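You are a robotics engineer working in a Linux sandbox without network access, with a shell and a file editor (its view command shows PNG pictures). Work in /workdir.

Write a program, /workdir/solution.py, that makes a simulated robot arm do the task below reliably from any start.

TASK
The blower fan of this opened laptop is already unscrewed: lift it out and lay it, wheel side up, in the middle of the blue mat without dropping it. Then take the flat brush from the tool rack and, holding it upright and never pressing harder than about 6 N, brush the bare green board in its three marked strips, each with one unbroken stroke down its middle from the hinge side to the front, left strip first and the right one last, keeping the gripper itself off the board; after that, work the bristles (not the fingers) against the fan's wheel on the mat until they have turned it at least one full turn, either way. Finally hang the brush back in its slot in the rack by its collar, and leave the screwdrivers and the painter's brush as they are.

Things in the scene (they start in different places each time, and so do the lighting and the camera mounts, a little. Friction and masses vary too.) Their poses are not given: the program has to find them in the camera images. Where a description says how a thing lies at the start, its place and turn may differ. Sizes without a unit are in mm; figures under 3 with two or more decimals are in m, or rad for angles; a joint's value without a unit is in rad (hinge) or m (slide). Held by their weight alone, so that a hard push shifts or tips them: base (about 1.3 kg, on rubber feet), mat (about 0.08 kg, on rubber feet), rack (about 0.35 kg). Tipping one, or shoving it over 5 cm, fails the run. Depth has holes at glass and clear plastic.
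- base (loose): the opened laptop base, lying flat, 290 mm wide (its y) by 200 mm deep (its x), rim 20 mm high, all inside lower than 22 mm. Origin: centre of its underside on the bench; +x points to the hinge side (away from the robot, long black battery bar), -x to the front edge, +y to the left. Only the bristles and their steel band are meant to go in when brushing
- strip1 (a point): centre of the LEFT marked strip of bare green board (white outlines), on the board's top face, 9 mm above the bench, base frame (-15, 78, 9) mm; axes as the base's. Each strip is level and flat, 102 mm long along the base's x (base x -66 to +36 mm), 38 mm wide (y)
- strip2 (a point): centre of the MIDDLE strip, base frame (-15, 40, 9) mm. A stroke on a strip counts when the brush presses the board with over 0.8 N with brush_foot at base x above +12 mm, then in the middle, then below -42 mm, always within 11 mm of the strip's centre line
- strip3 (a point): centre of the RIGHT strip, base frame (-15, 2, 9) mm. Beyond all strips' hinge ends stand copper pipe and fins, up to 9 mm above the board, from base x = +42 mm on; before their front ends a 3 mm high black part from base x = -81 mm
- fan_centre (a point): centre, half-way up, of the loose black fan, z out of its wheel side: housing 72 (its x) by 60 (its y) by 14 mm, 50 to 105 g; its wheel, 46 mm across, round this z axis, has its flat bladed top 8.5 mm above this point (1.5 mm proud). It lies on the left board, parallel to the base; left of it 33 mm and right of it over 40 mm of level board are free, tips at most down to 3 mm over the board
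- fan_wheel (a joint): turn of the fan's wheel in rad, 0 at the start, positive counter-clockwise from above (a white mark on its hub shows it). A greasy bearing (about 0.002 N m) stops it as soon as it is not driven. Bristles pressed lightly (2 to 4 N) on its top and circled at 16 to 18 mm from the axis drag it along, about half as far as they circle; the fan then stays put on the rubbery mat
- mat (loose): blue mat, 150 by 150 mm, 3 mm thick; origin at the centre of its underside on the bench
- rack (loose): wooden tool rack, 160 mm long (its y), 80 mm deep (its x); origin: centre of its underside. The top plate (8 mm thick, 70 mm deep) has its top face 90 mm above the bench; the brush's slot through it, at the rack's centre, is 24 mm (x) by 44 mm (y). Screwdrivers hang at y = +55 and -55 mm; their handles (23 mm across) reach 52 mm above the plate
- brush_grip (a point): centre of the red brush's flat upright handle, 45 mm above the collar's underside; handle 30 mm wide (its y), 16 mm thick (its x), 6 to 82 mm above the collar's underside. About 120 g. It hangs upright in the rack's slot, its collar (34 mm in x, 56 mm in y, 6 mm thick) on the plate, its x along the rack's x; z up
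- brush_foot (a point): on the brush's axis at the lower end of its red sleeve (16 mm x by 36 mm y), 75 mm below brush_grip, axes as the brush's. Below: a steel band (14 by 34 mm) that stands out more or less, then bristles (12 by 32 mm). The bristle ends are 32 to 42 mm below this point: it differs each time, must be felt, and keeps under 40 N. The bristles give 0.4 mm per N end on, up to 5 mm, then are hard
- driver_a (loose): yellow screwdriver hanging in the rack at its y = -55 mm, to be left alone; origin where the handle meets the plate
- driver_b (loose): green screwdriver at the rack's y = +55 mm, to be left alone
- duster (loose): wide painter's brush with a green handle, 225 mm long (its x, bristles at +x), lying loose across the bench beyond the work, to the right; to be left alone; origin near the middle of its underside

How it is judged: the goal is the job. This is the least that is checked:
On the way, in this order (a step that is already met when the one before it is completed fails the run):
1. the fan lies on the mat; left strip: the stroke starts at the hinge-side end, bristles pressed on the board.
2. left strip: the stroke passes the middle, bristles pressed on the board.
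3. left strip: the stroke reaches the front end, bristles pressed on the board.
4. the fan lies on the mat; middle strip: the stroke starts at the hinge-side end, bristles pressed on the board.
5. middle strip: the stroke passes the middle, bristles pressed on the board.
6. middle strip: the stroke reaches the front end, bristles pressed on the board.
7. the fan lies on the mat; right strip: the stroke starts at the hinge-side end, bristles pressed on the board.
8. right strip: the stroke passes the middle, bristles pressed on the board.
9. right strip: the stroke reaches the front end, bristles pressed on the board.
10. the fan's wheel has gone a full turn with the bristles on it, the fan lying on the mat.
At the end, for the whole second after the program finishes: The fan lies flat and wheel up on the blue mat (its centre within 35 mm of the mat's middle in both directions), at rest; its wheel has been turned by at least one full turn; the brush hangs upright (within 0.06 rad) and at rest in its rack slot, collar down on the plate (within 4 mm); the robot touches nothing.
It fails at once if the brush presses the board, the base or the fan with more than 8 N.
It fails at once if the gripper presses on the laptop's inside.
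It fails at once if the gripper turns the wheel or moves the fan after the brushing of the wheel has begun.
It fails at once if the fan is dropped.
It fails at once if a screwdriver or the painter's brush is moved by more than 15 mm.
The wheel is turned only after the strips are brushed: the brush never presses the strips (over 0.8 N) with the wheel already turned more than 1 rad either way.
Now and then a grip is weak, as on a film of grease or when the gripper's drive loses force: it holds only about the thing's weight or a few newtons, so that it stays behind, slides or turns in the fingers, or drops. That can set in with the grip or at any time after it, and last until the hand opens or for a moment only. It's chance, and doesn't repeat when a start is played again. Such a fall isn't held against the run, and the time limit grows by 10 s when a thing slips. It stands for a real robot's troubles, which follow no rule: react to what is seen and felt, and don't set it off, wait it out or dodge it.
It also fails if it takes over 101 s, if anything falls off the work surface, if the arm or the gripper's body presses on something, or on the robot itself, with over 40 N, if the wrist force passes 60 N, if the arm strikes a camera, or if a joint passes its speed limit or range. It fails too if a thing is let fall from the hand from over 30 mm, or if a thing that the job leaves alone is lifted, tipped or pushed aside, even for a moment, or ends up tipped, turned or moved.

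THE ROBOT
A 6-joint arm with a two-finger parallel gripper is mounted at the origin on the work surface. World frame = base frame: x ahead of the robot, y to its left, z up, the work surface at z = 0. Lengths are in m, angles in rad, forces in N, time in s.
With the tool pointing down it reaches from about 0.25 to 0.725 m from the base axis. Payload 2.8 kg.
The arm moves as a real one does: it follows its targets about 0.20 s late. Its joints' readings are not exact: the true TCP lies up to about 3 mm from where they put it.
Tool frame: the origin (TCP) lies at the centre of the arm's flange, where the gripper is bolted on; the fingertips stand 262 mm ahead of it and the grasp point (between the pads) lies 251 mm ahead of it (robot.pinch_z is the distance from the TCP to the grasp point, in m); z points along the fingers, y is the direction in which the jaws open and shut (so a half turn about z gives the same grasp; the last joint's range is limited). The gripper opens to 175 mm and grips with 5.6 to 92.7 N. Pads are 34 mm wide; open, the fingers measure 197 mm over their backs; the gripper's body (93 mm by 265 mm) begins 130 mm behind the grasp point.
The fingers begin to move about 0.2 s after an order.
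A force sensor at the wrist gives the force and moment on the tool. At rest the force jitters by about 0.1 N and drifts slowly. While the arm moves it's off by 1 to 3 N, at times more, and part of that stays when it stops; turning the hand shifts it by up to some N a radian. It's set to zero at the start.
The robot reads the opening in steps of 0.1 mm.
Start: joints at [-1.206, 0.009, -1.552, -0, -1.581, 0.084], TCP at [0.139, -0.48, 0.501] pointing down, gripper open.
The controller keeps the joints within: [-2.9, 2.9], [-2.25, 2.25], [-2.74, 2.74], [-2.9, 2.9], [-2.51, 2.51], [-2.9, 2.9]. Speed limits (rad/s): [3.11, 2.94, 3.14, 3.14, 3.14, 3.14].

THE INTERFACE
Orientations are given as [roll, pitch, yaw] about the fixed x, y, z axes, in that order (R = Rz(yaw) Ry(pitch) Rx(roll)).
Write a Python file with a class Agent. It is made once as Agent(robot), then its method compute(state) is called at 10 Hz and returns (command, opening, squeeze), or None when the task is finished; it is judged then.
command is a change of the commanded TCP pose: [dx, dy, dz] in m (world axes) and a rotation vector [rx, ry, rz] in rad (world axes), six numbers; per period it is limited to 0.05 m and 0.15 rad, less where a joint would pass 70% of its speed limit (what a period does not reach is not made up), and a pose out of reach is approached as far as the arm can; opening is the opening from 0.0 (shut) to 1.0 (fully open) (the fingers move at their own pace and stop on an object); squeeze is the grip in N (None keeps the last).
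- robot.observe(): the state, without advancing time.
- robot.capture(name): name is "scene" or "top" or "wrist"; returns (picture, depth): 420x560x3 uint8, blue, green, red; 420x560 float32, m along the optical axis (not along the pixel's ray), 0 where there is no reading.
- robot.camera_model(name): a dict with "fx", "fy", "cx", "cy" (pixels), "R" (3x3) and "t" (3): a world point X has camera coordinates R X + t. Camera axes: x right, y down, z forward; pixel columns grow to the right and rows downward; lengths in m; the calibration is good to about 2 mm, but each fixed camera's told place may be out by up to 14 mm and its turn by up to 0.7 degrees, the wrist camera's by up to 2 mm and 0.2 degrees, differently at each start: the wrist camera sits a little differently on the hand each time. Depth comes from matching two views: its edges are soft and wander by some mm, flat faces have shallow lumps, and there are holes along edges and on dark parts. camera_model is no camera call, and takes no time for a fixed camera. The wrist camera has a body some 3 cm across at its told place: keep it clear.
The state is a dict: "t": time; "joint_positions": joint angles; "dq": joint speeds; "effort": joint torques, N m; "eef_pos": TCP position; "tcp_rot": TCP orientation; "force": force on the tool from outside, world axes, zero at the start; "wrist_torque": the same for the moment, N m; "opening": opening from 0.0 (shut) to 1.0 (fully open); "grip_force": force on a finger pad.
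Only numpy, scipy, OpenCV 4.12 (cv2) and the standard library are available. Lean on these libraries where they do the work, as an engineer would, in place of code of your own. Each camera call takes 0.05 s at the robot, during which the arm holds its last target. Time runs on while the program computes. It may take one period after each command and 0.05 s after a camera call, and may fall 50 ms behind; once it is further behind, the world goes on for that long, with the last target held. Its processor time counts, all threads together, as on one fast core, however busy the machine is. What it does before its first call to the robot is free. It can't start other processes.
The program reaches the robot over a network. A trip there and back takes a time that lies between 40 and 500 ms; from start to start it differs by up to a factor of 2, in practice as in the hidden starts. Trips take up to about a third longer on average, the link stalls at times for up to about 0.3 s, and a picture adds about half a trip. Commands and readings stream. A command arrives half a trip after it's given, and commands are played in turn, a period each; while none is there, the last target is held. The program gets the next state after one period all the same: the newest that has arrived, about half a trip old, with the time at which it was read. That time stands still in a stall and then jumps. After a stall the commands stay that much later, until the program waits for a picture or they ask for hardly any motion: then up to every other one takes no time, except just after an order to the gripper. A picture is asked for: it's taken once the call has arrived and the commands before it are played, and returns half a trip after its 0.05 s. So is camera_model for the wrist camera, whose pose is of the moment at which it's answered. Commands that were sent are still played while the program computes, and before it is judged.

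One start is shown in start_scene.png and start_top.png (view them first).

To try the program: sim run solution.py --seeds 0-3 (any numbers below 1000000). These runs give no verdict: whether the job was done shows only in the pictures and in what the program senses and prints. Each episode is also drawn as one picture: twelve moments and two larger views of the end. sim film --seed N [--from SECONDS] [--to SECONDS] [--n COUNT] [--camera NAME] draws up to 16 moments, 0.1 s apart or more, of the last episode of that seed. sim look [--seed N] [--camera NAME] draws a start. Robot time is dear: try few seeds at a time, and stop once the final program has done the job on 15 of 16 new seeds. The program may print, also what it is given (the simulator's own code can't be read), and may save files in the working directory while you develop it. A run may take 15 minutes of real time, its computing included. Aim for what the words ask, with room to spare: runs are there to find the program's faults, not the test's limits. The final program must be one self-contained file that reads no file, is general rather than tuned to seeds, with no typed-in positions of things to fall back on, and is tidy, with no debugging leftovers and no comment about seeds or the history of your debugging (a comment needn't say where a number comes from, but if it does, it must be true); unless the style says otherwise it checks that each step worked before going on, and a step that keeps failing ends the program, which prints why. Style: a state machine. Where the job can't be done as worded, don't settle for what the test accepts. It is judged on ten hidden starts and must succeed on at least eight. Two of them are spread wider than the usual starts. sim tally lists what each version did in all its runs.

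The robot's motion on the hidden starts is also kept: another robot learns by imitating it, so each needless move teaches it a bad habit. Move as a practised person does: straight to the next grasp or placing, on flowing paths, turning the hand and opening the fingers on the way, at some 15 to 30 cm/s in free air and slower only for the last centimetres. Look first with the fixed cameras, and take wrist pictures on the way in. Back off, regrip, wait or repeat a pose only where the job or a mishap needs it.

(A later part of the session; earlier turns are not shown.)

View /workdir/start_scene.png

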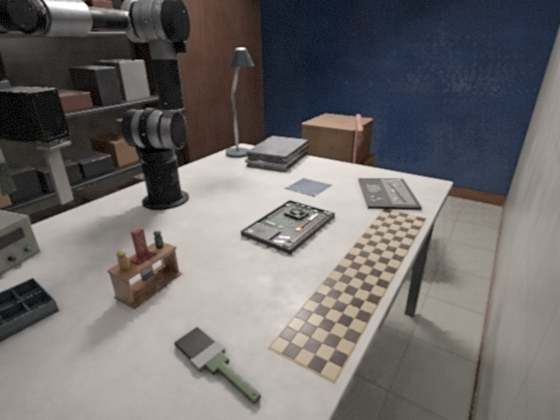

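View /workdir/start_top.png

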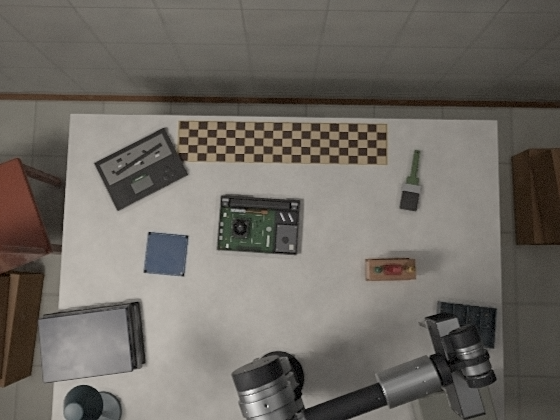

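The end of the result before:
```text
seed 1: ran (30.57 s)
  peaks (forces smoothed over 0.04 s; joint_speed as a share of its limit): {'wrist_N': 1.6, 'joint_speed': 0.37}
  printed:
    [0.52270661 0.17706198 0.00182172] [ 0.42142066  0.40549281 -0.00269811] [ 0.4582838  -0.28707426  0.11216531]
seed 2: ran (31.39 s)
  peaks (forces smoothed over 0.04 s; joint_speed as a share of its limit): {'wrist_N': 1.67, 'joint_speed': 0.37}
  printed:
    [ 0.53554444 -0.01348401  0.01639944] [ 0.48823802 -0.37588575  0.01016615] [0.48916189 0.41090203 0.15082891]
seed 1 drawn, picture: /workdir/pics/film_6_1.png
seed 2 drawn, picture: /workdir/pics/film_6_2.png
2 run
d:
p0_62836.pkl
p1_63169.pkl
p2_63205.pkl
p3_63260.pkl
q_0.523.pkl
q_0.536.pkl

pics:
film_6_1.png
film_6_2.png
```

```bash
cd /workdir; python3 -c "import matplotlib; print(matplotlib.__version__)"; cat > u.py <<'E'
import pickle,glob,cv2,numpy as np
from scipy.spatial.transform import Rotation as Ro
np.set_printoptions(suppress=True,precision=4,linewidth=200)
def cloud(d,m):
    v,u=np.mgrid[:d.shape[0],:d.shape[1]]
    P=np.stack([(u-m['cx'])/m['fx']*d,(v-m['cy'])/m['fy']*d,d],-1)
    return (P-m['t'])@m['R']
def hmap(d,m,lo,hi):
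    z=cloud(d,m)[...,2]
    h=cv2.applyColorMap(np.clip((z-lo)/(hi-lo)*255,0,255).astype(np.uint8),cv2.COLORMAP_TURBO); h[d==0]=0
    return h
E
cat > v3.py <<'E'
from u import *
for f,o in zip(sorted(glob.glob('d/q*.pkl')),'ab'):
    pics,log=pickle.load(open(f,'rb'))
    rows=[]
    for n in ('base_hi','base_lo','base_lo2','mat','rack','rack0'):
        (im,d),m,st=pics[n]
        rows.append(np.hstack([im,hmap(d,m,-.005,.2 if 'rack' in n else .03)]))
    cv2.imwrite(o+'.png',np.hstack([np.vstack(rows[:3]),np.vstack(rows[3:])]))
E
python3 v3.py
```

View /workdir/a.png

View /workdir/b.png

View /workdir/pics/film_6_1.png

```text
Traceback (most recent call last):
  File "<string>", line 1, in <module>
    import matplotlib; print(matplotlib.__version__)
    ^^^^^^^^^^^^^^^^^
ModuleNotFoundError: No module named 'matplotlib'
```

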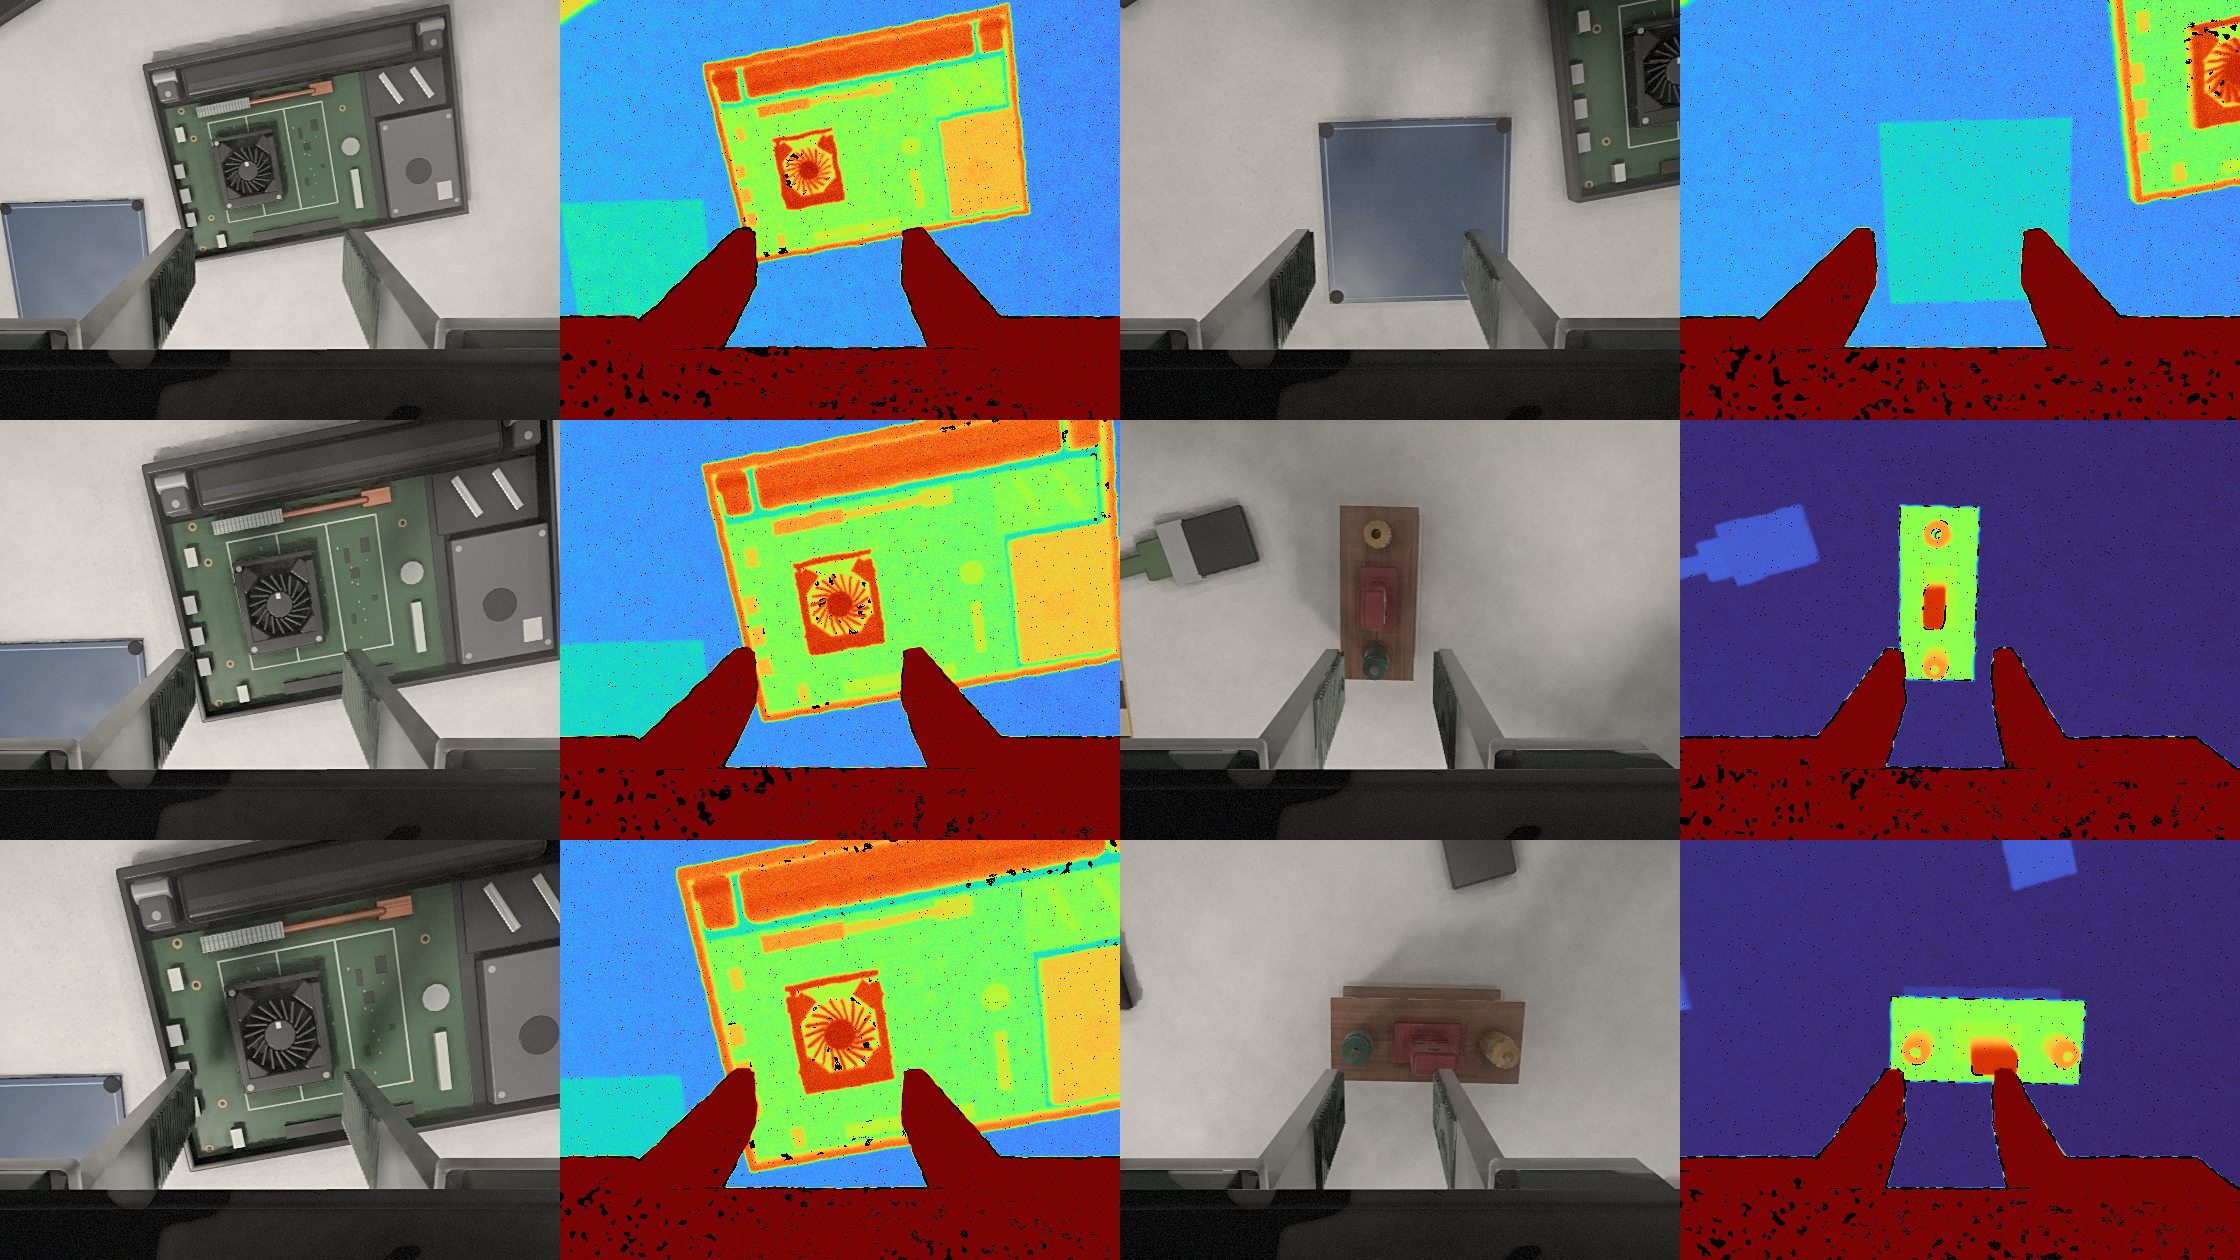

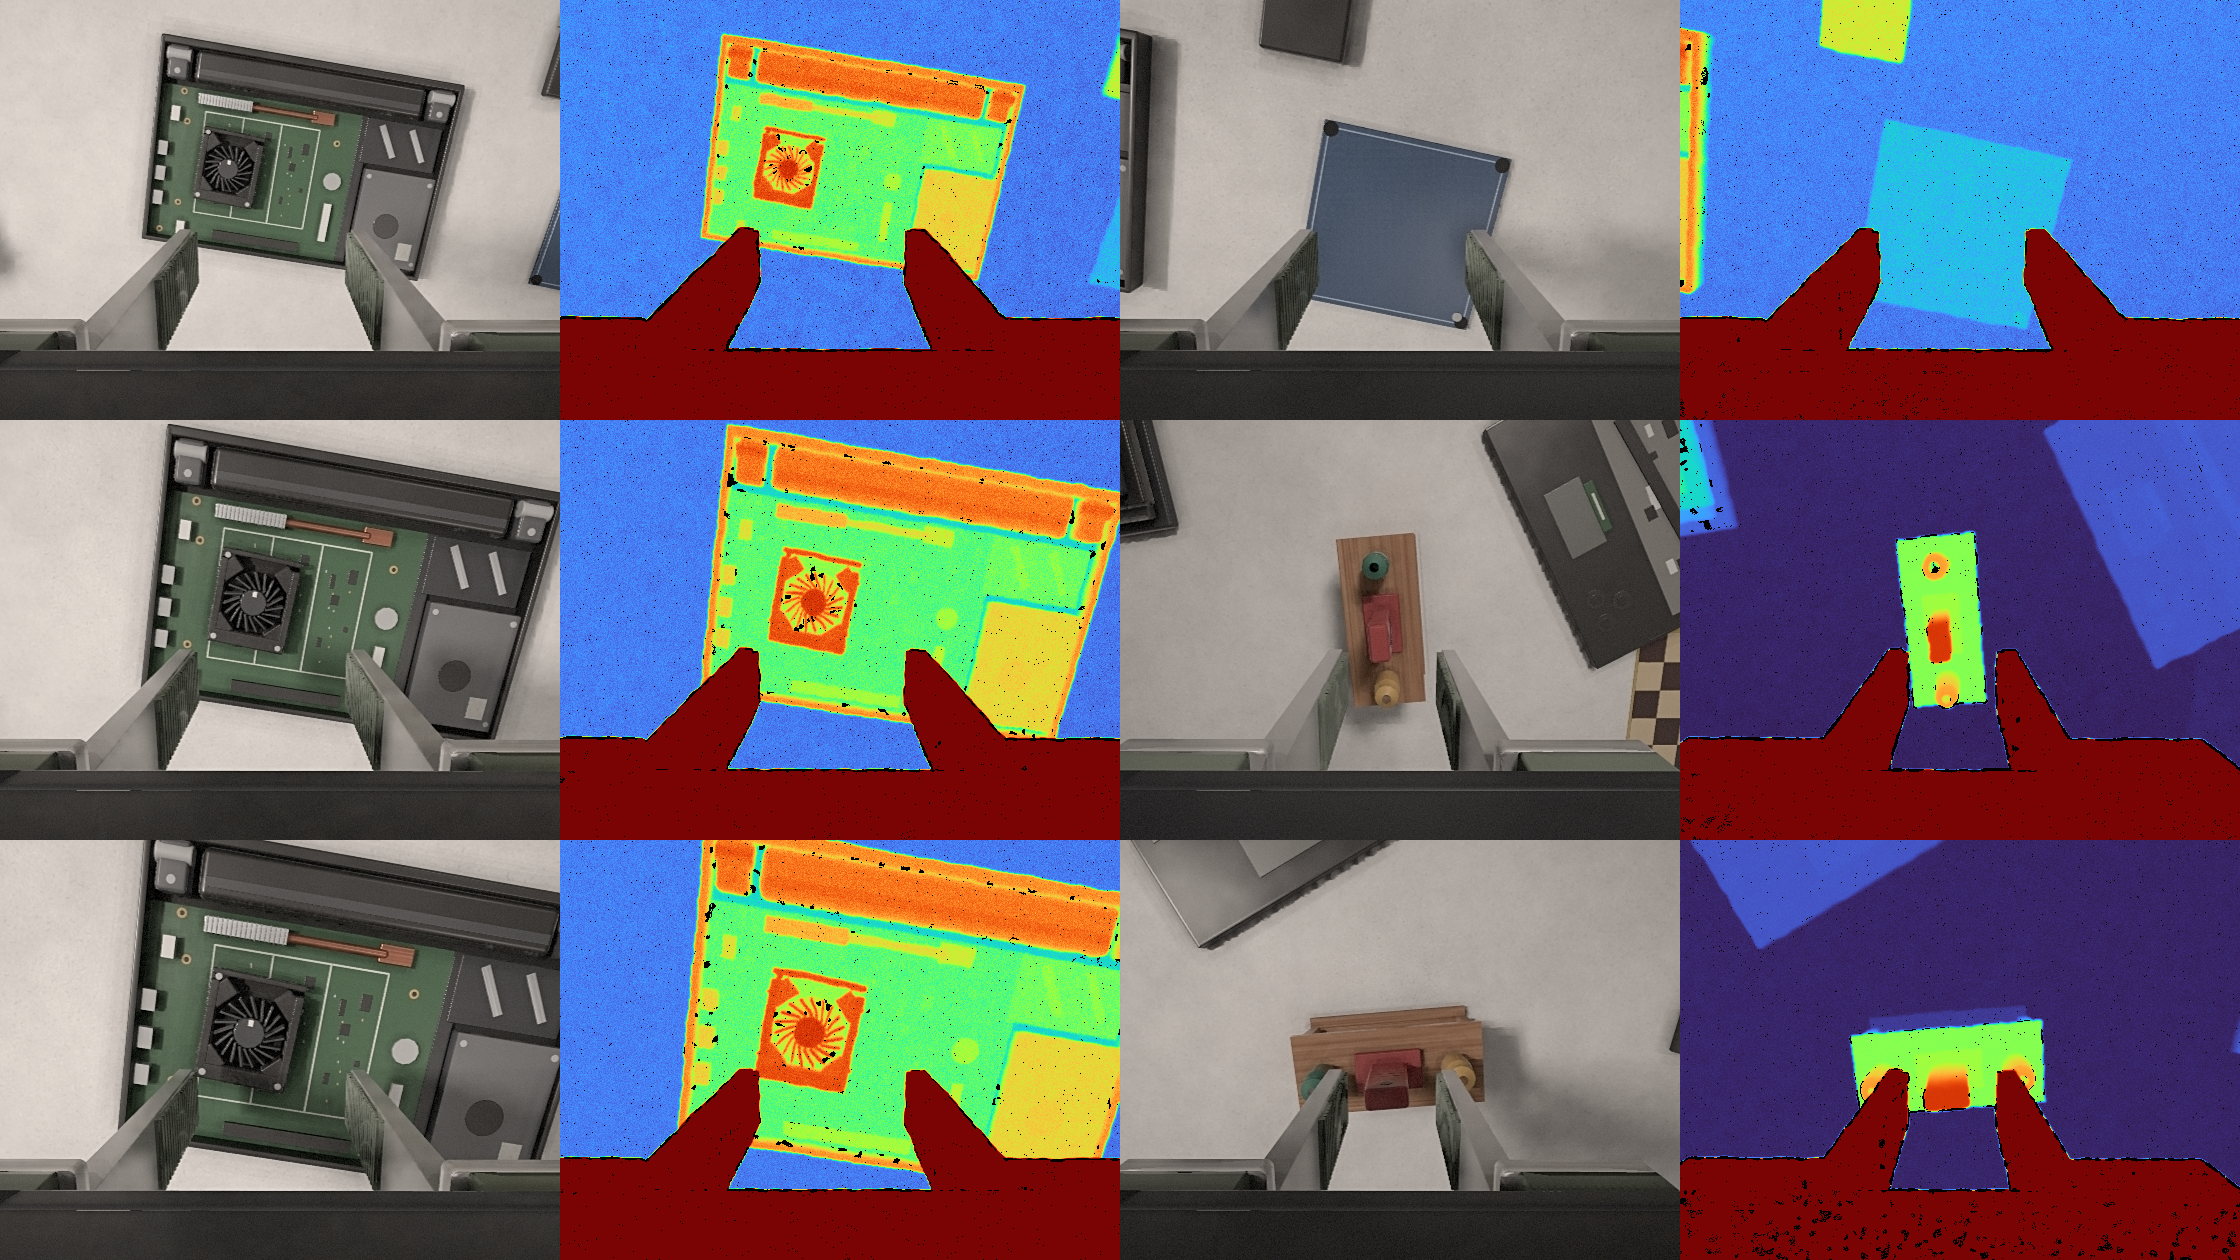

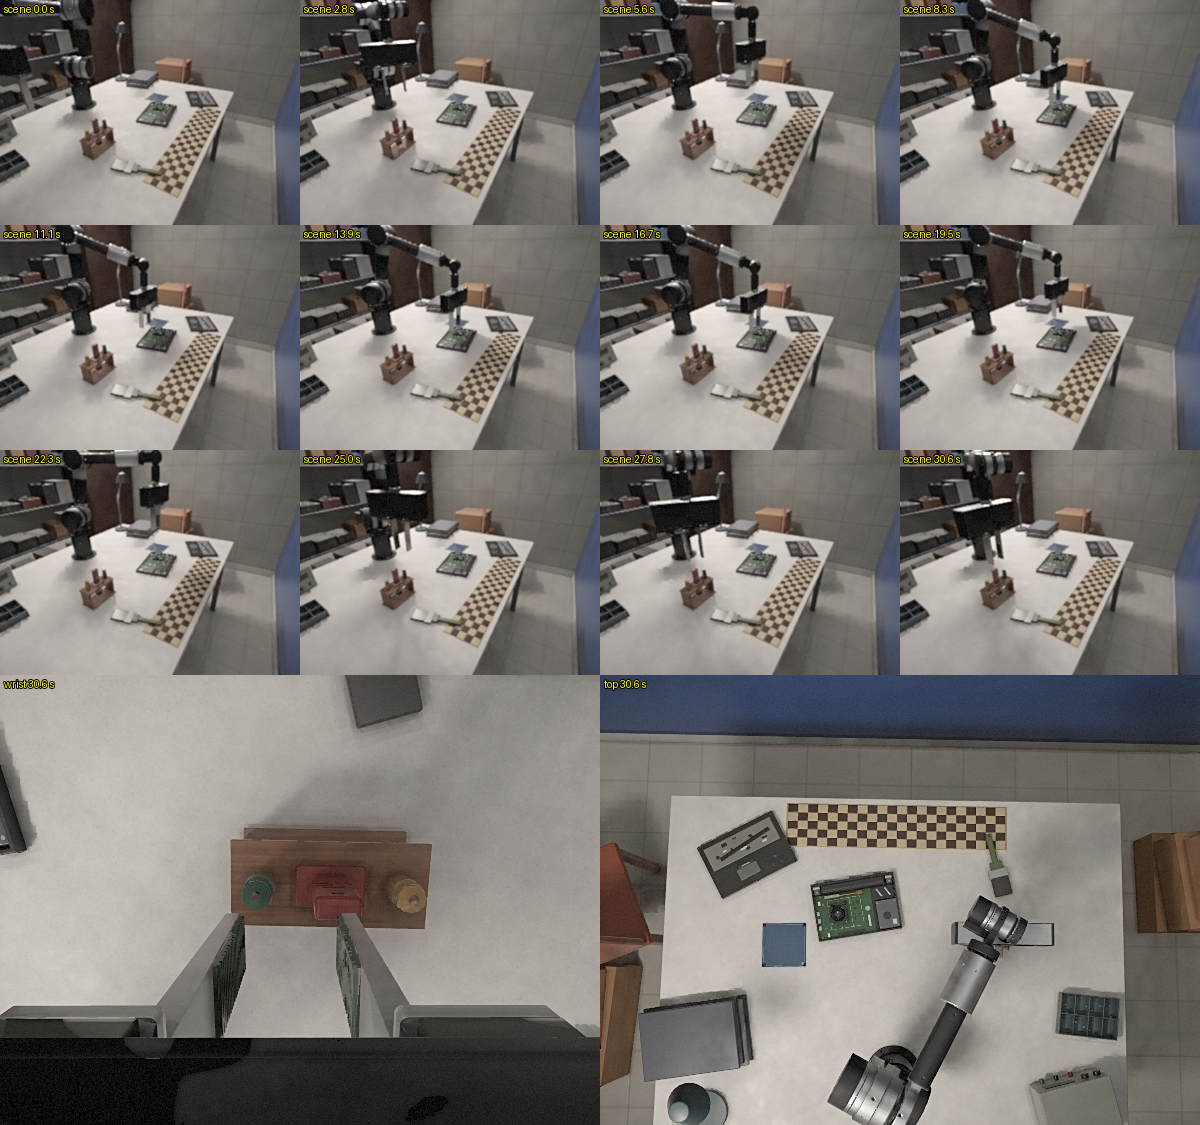

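```bash
cd /workdir; cat >> u.py <<'E'
def plot(series,fn,W=1900,H=260):
    ims=[]
    for name,t,Y in series:
        Y=np.array(Y,float).reshape(len(t),-1); t=np.array(t)
        im=np.full((H,W,3),255,np.uint8); lo,hi=np.nanmin(Y),np.nanmax(Y); hi+=1e-9
        X=lambda t_:(60+(t_-t[0])/(t[-1]-t[0])*(W-70))
        for g in np.linspace(lo,hi,7):
            y=int(H-10-(g-lo)/(hi-lo)*(H-25)); cv2.line(im,(60,y),(W,y),(225,225,225)); cv2.putText(im,'%.2f'%g,(0,y+4),0,.4,(0,0,0))
        for g in range(int(t[0])+1,int(t[-1])+1):
            cv2.line(im,(int(X(g)),0),(int(X(g)),H),(235,235,235)); 
            if g%2==0: cv2.putText(im,str(g),(int(X(g)),H-1),0,.35,(0,0,0))
        for j,c in zip(range(Y.shape[1]),[(0,0,255),(0,160,0),(255,0,0),(0,0,0),(200,0,200),(0,150,200)]):
            cv2.polylines(im,[np.c_[X(t),H-10-(Y[:,j]-lo)/(hi-lo)*(H-25)].astype(np.int32)],False,c,1,cv2.LINE_AA)
        cv2.putText(im,name,(70,14),0,.5,(0,0,0)); ims.append(im)
    cv2.imwrite(fn,np.vstack(ims))
E
cat > v4.py <<'E'
from u import *
S=[]
for f,o in zip(sorted(glob.glob('d/q*.pkl')),'ab'):
    pics,log=pickle.load(open(f,'rb'))
    t=[l[0]['t'] for l in log]
    S+=[('pos',t,[l[0]['eef_pos'] for l in log]),('F',t,[l[0]['force'] for l in log]),('T',t,[l[0]['wrist_torque'] for l in log]),('err',t,[np.clip((l[0]['eef_pos']-l[1])*1e3,-3,3) for l in log])]
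    for n,((im,d),m,st) in pics.items():
        if n=='top':continue
        Rt=Ro.from_euler('xyz',st['tcp_rot']).as_matrix();C=-m['R'].T@m['t']
        P=cloud(d,m); k=(d>0)&(abs(P[...,2])<.004)&(im.min(2)>130)
        A=np.c_[P[k][:,:2]-st['eef_pos'][:2],np.ones(k.sum())]
        print(n,st['t'],Rt.T@(C-st['eef_pos']),np.linalg.lstsq(A,P[k][:,2],rcond=None)[0]*1e3,P[k][:,2].std(),st['opening'])
    for l in log[150:200]: print(l[0]['t'],l[0]['eef_pos']*1e3,l[1]*1e3,l[0]['force'],l[0]['tcp_rot'])
plot(S,'a.png',H=230)
E
python3 v4.py
```

View /workdir/a.png

```text
base_hi 5.6917 [0.0767 0.0045 0.0206] [-1.0363  2.9595  2.105 ] 0.000979254109847272 0.4997770664227735
base_lo 7.3 [0.0767 0.0045 0.0206] [-1.2624  2.6309  1.6503] 0.0008014587958218463 0.4997770664227735
base_lo2 8.7667 [0.0767 0.0045 0.0206] [-1.4771  2.7999  1.5954] 0.0007532123793287779 0.4997770664227735
mat 20.6 [0.0767 0.0045 0.0206] [-1.9853  2.4023  1.9494] 0.0008014554569505223 0.4997770664227735
rack 26.2417 [0.0767 0.0045 0.0206] [1.7129 2.2644 2.1459] 0.0009525682503005486 0.3003429747341946
rack0 29.2083 [0.0767 0.0045 0.0206] [1.5923 2.6664 2.0429] 0.0009499660139194584 0.3003429747341946
16.1667 [502.6511 207.1421 306.988 ] [502.7066 207.062  305.0719] [1.2944 4.9425 0.1752] [-3.1415  0.0001 -0.0001]
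16.2667 [502.6507 207.1427 306.5896] [502.7066 207.062  304.7103] [1.2632 4.969  0.0774] [-3.1415  0.0001 -0.    ]
16.3667 [502.6545 207.1315 306.2127] [502.7066 207.062  304.3619] [1.235  4.7215 0.0485] [-3.1415  0.     -0.0001]
16.4583 [502.6652 207.1388 305.8571] [502.7066 207.062  304.0287] [ 1.2628  4.6926 -0.0475] [-3.1415  0.0001 -0.0001]
16.5667 [502.6579 207.1292 305.4441] [502.7066 207.062  303.7131] [1.1318 4.7774 0.0263] [-3.1415  0.0001 -0.0001]
16.6667 [502.6482 207.142  305.0765] [502.7066 207.062  303.4171] [1.3405 4.6732 0.0987] [-3.1415  0.0001 -0.    ]
16.7667 [502.657  207.1343 304.7348] [502.7066 207.062  303.143 ] [1.2534 4.6948 0.1638] [-3.1415  0.0001 -0.0001]
16.8667 [502.6648 207.1505 304.4284] [502.7066 207.062  302.893 ] [1.4252 4.7337 0.0305] [-3.1415  0.     -0.    ]
16.95 [502.6444 207.1473 304.1191] [502.7066 207.062  302.6692] [1.1962 4.6434 0.3004] [-3.1415  0.0001 -0.    ]
17.0667 [502.6536 207.1463 303.7888] [502.7066 207.062  302.4738] [ 1.1219  4.7496 -0.0344] [-3.1415  0.0001 -0.    ]
17.1583 [502.6567 207.1363 303.5113] [502.7066 207.062  302.3091] [1.4166 4.9104 0.1823] [-3.1415  0.0001 -0.    ]
17.2583 [502.6573 207.1392 303.2805] [502.7066 207.062  302.1771] [ 1.1907  4.6213 -0.0337] [-3.1415  0.     -0.    ]
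17.3583 [502.6706 207.1363 303.0434] [502.7066 207.062  302.0802] [1.4459 4.6584 0.0362] [-3.1415  0.     -0.    ]
17.4667 [502.6592 207.1473 302.8374] [502.7066 207.062  302.0204] [1.3944 4.8209 0.0747] [-3.1415  0.     -0.0001]
17.5167 [502.6453 207.1522 302.7245] [502.7066 207.062  302.    ] [1.5062 4.8112 0.0384] [-3.1415  0.0001 -0.    ]
17.6583 [502.6488 207.1365 302.5311] [502.7066 207.062  302.    ] [ 1.2459  4.7987 -0.0278] [-3.1415  0.0001 -0.0001]
17.7667 [502.6612 207.139  302.4204] [502.7066 207.062  302.    ] [1.2264 4.7475 0.0834] [-3.1415  0.     -0.    ]
17.8667 [502.6542 207.1289 302.3336] [502.7066 207.062  302.    ] [1.5022 4.8926 0.1429] [-3.1415  0.0001 -0.0001]
17.9667 [502.6609 207.1353 302.3214] [502.7066 207.062  302.    ] [1.4692 4.9468 0.1851] [-3.1415  0.0001 -0.    ]
18.0417 [502.6529 207.1394 302.297 ] [502.7066 207.062  302.    ] [1.3238 4.8655 0.0639] [-3.1415  0.0001 -0.0001]
18.1583 [502.6461 207.1525 302.2848] [502.7066 207.062  302.    ] [1.3536 4.7314 0.0533] [-3.1415  0.0001 -0.    ]
18.2583 [502.6561 207.1307 302.2811] [501.5217 209.9546 302.8746] [1.4825 4.8755 0.0571] [-3.1415  0.0001 -0.0001]
18.3667 [502.6369 207.1597 302.2702] [498.2039 218.0538 305.3236] [1.4741 4.8472 0.2713] [-3.1415  0.0001 -0.    ]
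18.4583 [502.6597 207.1476 302.2893] [493.1087 230.4919 309.0845] [1.3219 4.7276 0.2799] [-3.1415  0.     -0.    ]
18.5667 [502.6557 207.1482 302.2814] [486.5916 246.401  313.895 ] [1.2489 4.4686 0.3239] [-3.1415  0.0001 -0.0009]
18.6583 [501.8622 209.0523 302.2833] [479.0081 264.9135 319.4927] [ 1.8638  3.4793 -0.0771] [-3.1415  0.     -0.0039]
18.7667 [498.2892 216.7681 302.6813] [470.7136 285.1616 325.6152] [ 1.1889  4.2173 -0.3209] [ 3.1403  0.0027 -0.0041]
18.8667 [493.489  228.8315 306.1228] [462.0636 306.2774 332.    ] [1.4802 3.9322 0.938 ] [ 3.1396  0.0037 -0.0027]
18.9583 [488.1251 243.0397 311.4471] [453.4137 327.3932 338.3848] [ 1.5348  4.5806 -0.3562] [ 3.1405  0.002  -0.0013]
19.05 [481.773  259.2026 316.9583] [445.1192 347.6413 344.5073] [ 1.1562  4.742  -0.3171] [ 3.1413  0.0007 -0.0003]
19.1417 [474.6104 276.6819 322.882 ] [437.5357 366.1537 350.105 ] [ 1.1996  2.8982 -1.2763] [-3.1412 -0.0003  0.0002]
19.2667 [464.1851 302.0507 332.3884] [431.0186 382.0629 354.9155] [ 2.5583  4.0267 -0.3056] [-3.1391 -0.003   0.0008]
19.3583 [456.4058 320.9577 338.4338] [425.9234 394.501  358.6764] [ 1.3727  4.5109 -0.4321] [-3.1386 -0.0035  0.0012]
19.4667 [447.4251 342.6362 344.9072] [422.6056 402.6002 361.1254] [0.659  4.6733 0.1573] [-3.1385 -0.0033  0.0016]
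19.5583 [440.3363 359.6242 349.9891] [421.4207 405.4928 362.    ] [ 1.582   4.8628 -0.5398] [-3.1384 -0.0032  0.002 ]
19.6667 [433.0089 377.1303 355.1544] [421.4207 405.4928 362.    ] [-0.5292  4.8035  0.756 ] [-3.1386 -0.0028  0.0022]
19.7667 [427.8273 389.7831 358.3531] [421.4207 405.4928 362.    ] [1.7853 4.7416 0.4012] [-3.1396 -0.0017  0.002 ]
19.8583 [424.6076 397.6938 360.1971] [421.4207 405.4928 362.    ] [1.0112 5.3466 0.0427] [-3.1404 -0.0009  0.0016]
19.9583 [422.7186 402.2546 361.2426] [421.4207 405.4928 362.    ] [1.1453 5.4773 0.2885] [-3.1412 -0.0002  0.0009]
20.0583 [422.0157 403.9805 361.7767] [421.4207 405.4928 362.    ] [0.7794 5.1107 0.2376] [-3.1415  0.0001 -0.    ]
20.1583 [421.8249 404.5901 362.1128] [421.4207 405.4928 362.    ] [1.2439 5.0065 0.1288] [-3.1415  0.0001 -0.0007]
20.2667 [421.7168 404.9147 362.2345] [422.3238 403.456  363.3374] [ 1.5562  4.9994 -0.0954] [-3.1415  0.0001 -0.0009]
20.7 [421.3997 405.497  362.274 ] [424.8941 397.6591 367.144 ] [1.51   4.7599 0.0659] [-3.1415  0.0001 -0.0001]
20.7833 [421.3733 405.5319 362.2853] [428.9233 388.572  373.1111] [1.4694 4.5687 0.0628] [-3.1416  0.0001 -0.0001]
20.8917 [421.2714 405.4262 362.2905] [434.203  376.6648 380.93  ] [ 1.2022  4.2927 -0.1131] [3.1409 0.0008 0.0005]
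21.0 [422.1081 403.6335 363.3082] [440.5247 362.4074 390.2922] [ 0.7928  5.9966 -0.8574] [3.1397 0.002  0.0034]
21.1 [425.0889 398.0663 367.9897] [447.68   346.27   400.8889] [ 1.2805  5.779  -0.2523] [3.1411 0.0007 0.0034]
21.2 [429.3262 388.5958 374.3765] [455.4605 328.7225 412.4115] [ 0.4106  6.0056 -1.3918] [-3.1415  0.0001  0.0023]
21.3 [434.7118 376.4025 382.1714] [463.6579 310.235  424.5514] [ 1.7016  5.1089 -0.2346] [-3.1413 -0.0001  0.0012]
21.4 [441.1055 362.169  391.3872] [472.0636 291.2774 437.    ] [0.2028 4.0666 0.1504] [-3.1411 -0.0003  0.0004]
base_hi 4.9583 [0.0767 0.0045 0.0206] [0.9845 1.2335 0.5159] 0.000904556046142819 0.4997770664227735
base_lo 6.625 [0.0767 0.0045 0.0206] [0.5575 1.0687 0.2683] 0.0008015488166740882 0.4997770664227735
base_lo2 8.1 [0.0767 0.0045 0.0206] [0.4046 0.629  0.3588] 0.0007484806770223915 0.4997770664227735
mat 21.0333 [0.0767 0.0045 0.0206] [2.6606 0.5417 0.5035] 0.0008034395816216817 0.4997770664227735
rack 27.025 [0.0767 0.0044 0.0205] [-0.129   3.2923  0.3608] 0.0009756995830296124 0.3003429747341946
rack0 30.0417 [0.0767 0.0045 0.0206] [-0.8281  0.7624  0.5304] 0.0008752099910704122 0.3003429747341946
16.4 [515.481   16.4507 303.9374] [515.5444  16.516  302.4738] [-0.123   1.7308  0.0522] [-3.1415  0.0001 -0.0002]
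16.4917 [515.4856  16.4671 303.6762] [515.5444  16.516  302.3091] [-0.2546  1.5916 -0.057 ] [-3.1414  0.     -0.0002]
16.6 [515.4951  16.4619 303.4184] [515.5444  16.516  302.1771] [-0.3027  1.6455  0.1886] [-3.1414 -0.     -0.0002]
16.6833 [515.4942  16.4631 303.209 ] [515.5444  16.516  302.0802] [-0.5121  1.7198 -0.1127] [-3.1414 -0.     -0.0002]
16.7833 [515.481   16.4667 302.9643] [515.5444  16.516  302.0204] [-0.4359  1.55    0.0428] [-3.1415  0.     -0.0002]
16.7917 [515.4814  16.4612 302.9477] [515.5444  16.516  302.    ] [-0.2701  1.6157 -0.0132] [-3.1415  0.     -0.0002]
17.0 [515.4875  16.4558 302.587 ] [515.5444  16.516  302.    ] [-0.1982  1.4888  0.0002] [-3.1415  0.     -0.0002]
17.1 [515.4899  16.4596 302.4635] [515.5444  16.516  302.    ] [-0.2535  1.8542  0.0065] [-3.1414  0.     -0.0002]
17.1917 [515.4887  16.4649 302.3878] [515.5444  16.516  302.    ] [-0.3674  1.6186  0.0972] [-3.1414  0.     -0.0002]
17.3083 [515.493   16.4626 302.3226] [515.5444  16.516  302.    ] [-0.2756  1.7322  0.0444] [-3.1415  0.     -0.0002]
17.4 [515.4947  16.4557 302.3101] [515.5444  16.516  302.    ] [-0.4271  1.7436 -0.031 ] [-3.1415 -0.     -0.0002]
17.5083 [515.4859  16.4686 302.2884] [515.5444  16.516  302.    ] [-0.2647  1.6787  0.0389] [-3.1415  0.     -0.0002]
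17.5917 [515.4962  16.4645 302.2972] [515.4062  14.529  302.3038] [-0.1823  1.6709 -0.018 ] [-3.1415  0.     -0.0002]
17.7083 [515.4908  16.4642 302.2868] [515.0072   8.7951 303.1806] [-0.2035  1.4691 -0.0097] [-3.1414  0.     -0.0002]
17.7917 [515.4988  16.4713 302.3   ] [514.3711  -0.345  304.5781] [-0.3499  1.636   0.0916] [-3.1415 -0.     -0.0002]
17.8917 [515.479   16.4654 302.2608] [513.5217 -12.5508 306.4444] [-0.3243  1.8113 -0.0771] [-3.1415  0.0001 -0.0002]
17.9917 [515.4486  16.1352 302.2205] [512.4827 -27.4816 308.7274] [-0.5485  2.128   0.2553] [-3.1414  0.0002  0.0008]
18.0917 [515.3934  13.2843 302.0269] [511.2778 -44.7968 311.375 ] [ 0.034   2.4669 -0.0166] [-3.1415  0.0005  0.0016]
18.1833 [515.2795   7.73   301.9414] [509.9307 -64.1557 314.3351] [ 0.6003  1.6617 -0.2624] [-3.1415  0.0008  0.0016]
18.2917 [514.7301  -2.3506 303.6298] [508.465  -85.2178 317.5556] [0.0751 2.9239 0.1388] [-3.1414 -0.0001  0.0011]
18.4 [513.6421 -15.8933 306.3839] [ 506.9045 -107.6424  320.9844] [-0.0039  1.9957 -0.0934] [-3.1415 -0.0001  0.0005]
18.5 [512.1009 -31.0334 308.5027] [ 505.2729 -131.0888  324.5694] [ 0.6325  3.5943 -0.5089] [-3.1415  0.001   0.0001]
18.6 [510.2644 -48.3471 310.2934] [ 503.5939 -155.2165  328.2587] [-0.4914  1.9899 -0.9009] [-3.1414  0.0031 -0.0002]
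18.7 [508.9496 -67.5818 313.164 ] [ 501.8912 -179.6849  332.    ] [0.1588 1.2994 0.7339] [-3.1413  0.0031 -0.0003]
18.8 [507.5288 -88.4809 317.1749] [ 500.1885 -204.1532  335.7413] [0.4706 2.6491 0.4366] [-3.1413  0.0016 -0.0005]
18.9 [ 506.0242 -110.6664  322.0439] [ 498.5095 -228.2809  339.4306] [ 0.4285  1.7979 -0.4774] [ 3.1416 -0.0013 -0.0006]
18.9667 [ 504.9751 -126.0441  324.7723] [ 496.8779 -251.7274  343.0156] [ 0.0403  2.6636 -0.6785] [ 3.1414 -0.002  -0.0007]
18.9667 [ 504.9751 -126.0441  324.7723] [ 495.3175 -274.152   346.4444] [ 0.0403  2.6636 -0.6785] [ 3.1414 -0.002  -0.0007]
19.2 [ 501.0852 -181.9044  333.3514] [ 493.8518 -295.214   349.6649] [-1.371   0.8515  0.0299] [ 3.1412 -0.0019 -0.0011]
19.3083 [ 499.2306 -208.0839  337.4019] [ 492.5046 -314.573   352.625 ] [-0.1007  1.1283 -0.0815] [ 3.1411 -0.0019 -0.0014]
19.4 [ 497.6617 -229.9098  340.7808] [ 491.2997 -331.8882  355.2726] [-0.7428  2.1694 -0.6074] [ 3.1411 -0.0019 -0.0016]
19.475 [ 496.3863 -247.3451  343.4612] [ 490.2607 -346.819   357.5556] [-0.908   1.4979  0.5266] [ 3.141  -0.0018 -0.0017]
19.6 [ 494.3285 -275.1463  347.7139] [ 489.4113 -359.0247  359.4219] [-0.3688  0.3055 -0.5471] [ 3.141  -0.0017 -0.002 ]
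19.7 [ 492.776  -295.8714  350.8756] [ 488.7753 -368.1649  360.8194] [-0.7471  1.3404 -0.2597] [ 3.1409 -0.0017 -0.0021]
19.7917 [ 491.4467 -313.3646  353.5129] [ 488.3763 -373.8988  361.6962] [-0.7089  1.3847  0.4233] [ 3.1409 -0.0016 -0.0023]
19.9 [ 490.0076 -331.8344  356.2871] [ 488.238  -375.8858  362.    ] [-2.0119  1.8867  0.0183] [ 3.1409 -0.0015 -0.0024]
20.0 [ 489.2239 -346.3374  358.4631] [ 488.238  -375.8858  362.    ] [-0.9801 -0.1908  0.5   ] [ 3.141  -0.0013 -0.0022]
20.1083 [ 488.8563 -358.7997  359.9888] [ 488.238  -375.8858  362.    ] [-0.1196  1.3347  0.0707] [ 3.1413 -0.0008 -0.0015]
20.2 [ 488.5726 -366.4538  360.8337] [ 488.238  -375.8858  362.    ] [0.0056 1.9063 0.0763] [ 3.1416 -0.0002 -0.0011]
20.2833 [ 488.3737 -370.9605  361.37  ] [ 488.238  -375.8858  362.    ] [-0.2753  1.2362 -0.3855] [-3.1414  0.     -0.0007]
20.4 [ 488.2691 -373.9128  361.9058] [ 488.238  -375.8858  362.    ] [-0.0041  1.5847  0.0136] [-3.1414  0.0001 -0.0001]
20.5083 [ 488.2838 -374.8092  362.2212] [ 488.238  -375.8858  362.    ] [-0.5214  1.827  -0.1105] [-3.1414 -0.0001  0.0004]
20.6 [ 488.3305 -375.112   362.3697] [ 488.4776 -374.0507  362.7595] [-0.2366  1.8663 -0.0242] [-3.1415 -0.0002  0.0006]
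21.125 [ 488.1932 -375.7632  362.292 ] [ 489.1688 -368.7552  364.9514] [-0.3747  1.6805  0.0956] [-3.1415 -0.0001  0.    ]
21.225 [ 488.1985 -375.7711  362.2872] [ 490.2707 -360.3138  368.4453] [-0.416   1.6867  0.0232] [-3.1415 -0.0001  0.    ]
21.3333 [ 488.1607 -375.7584  362.2886] [ 491.7422 -349.0412  373.1111] [-0.3575  1.9633  0.3755] [-3.1413  0.0002 -0.0003]
21.4 [ 488.1582 -375.3578  362.511 ] [ 493.5422 -335.2519  378.8186] [-0.4434  0.6777 -0.5169] [-3.1411  0.0006 -0.0025]
21.5083 [ 488.6435 -370.5291  364.2857] [ 495.6296 -319.2605  385.4375] [ 0.1749  1.0137 -0.3787] [-3.1407  0.0011 -0.0038]
21.625 [ 490.0513 -360.2334  368.6559] [ 497.9635 -301.3816  392.8377] [-1.5585  1.9133 -0.4229] [-3.1409  0.0008 -0.0025]
21.725 [ 491.8078 -348.4887  373.7548] [ 500.5026 -281.9297  400.8889] [-0.8862  0.9726  0.7584] [-3.1413  0.0002 -0.0014]
```

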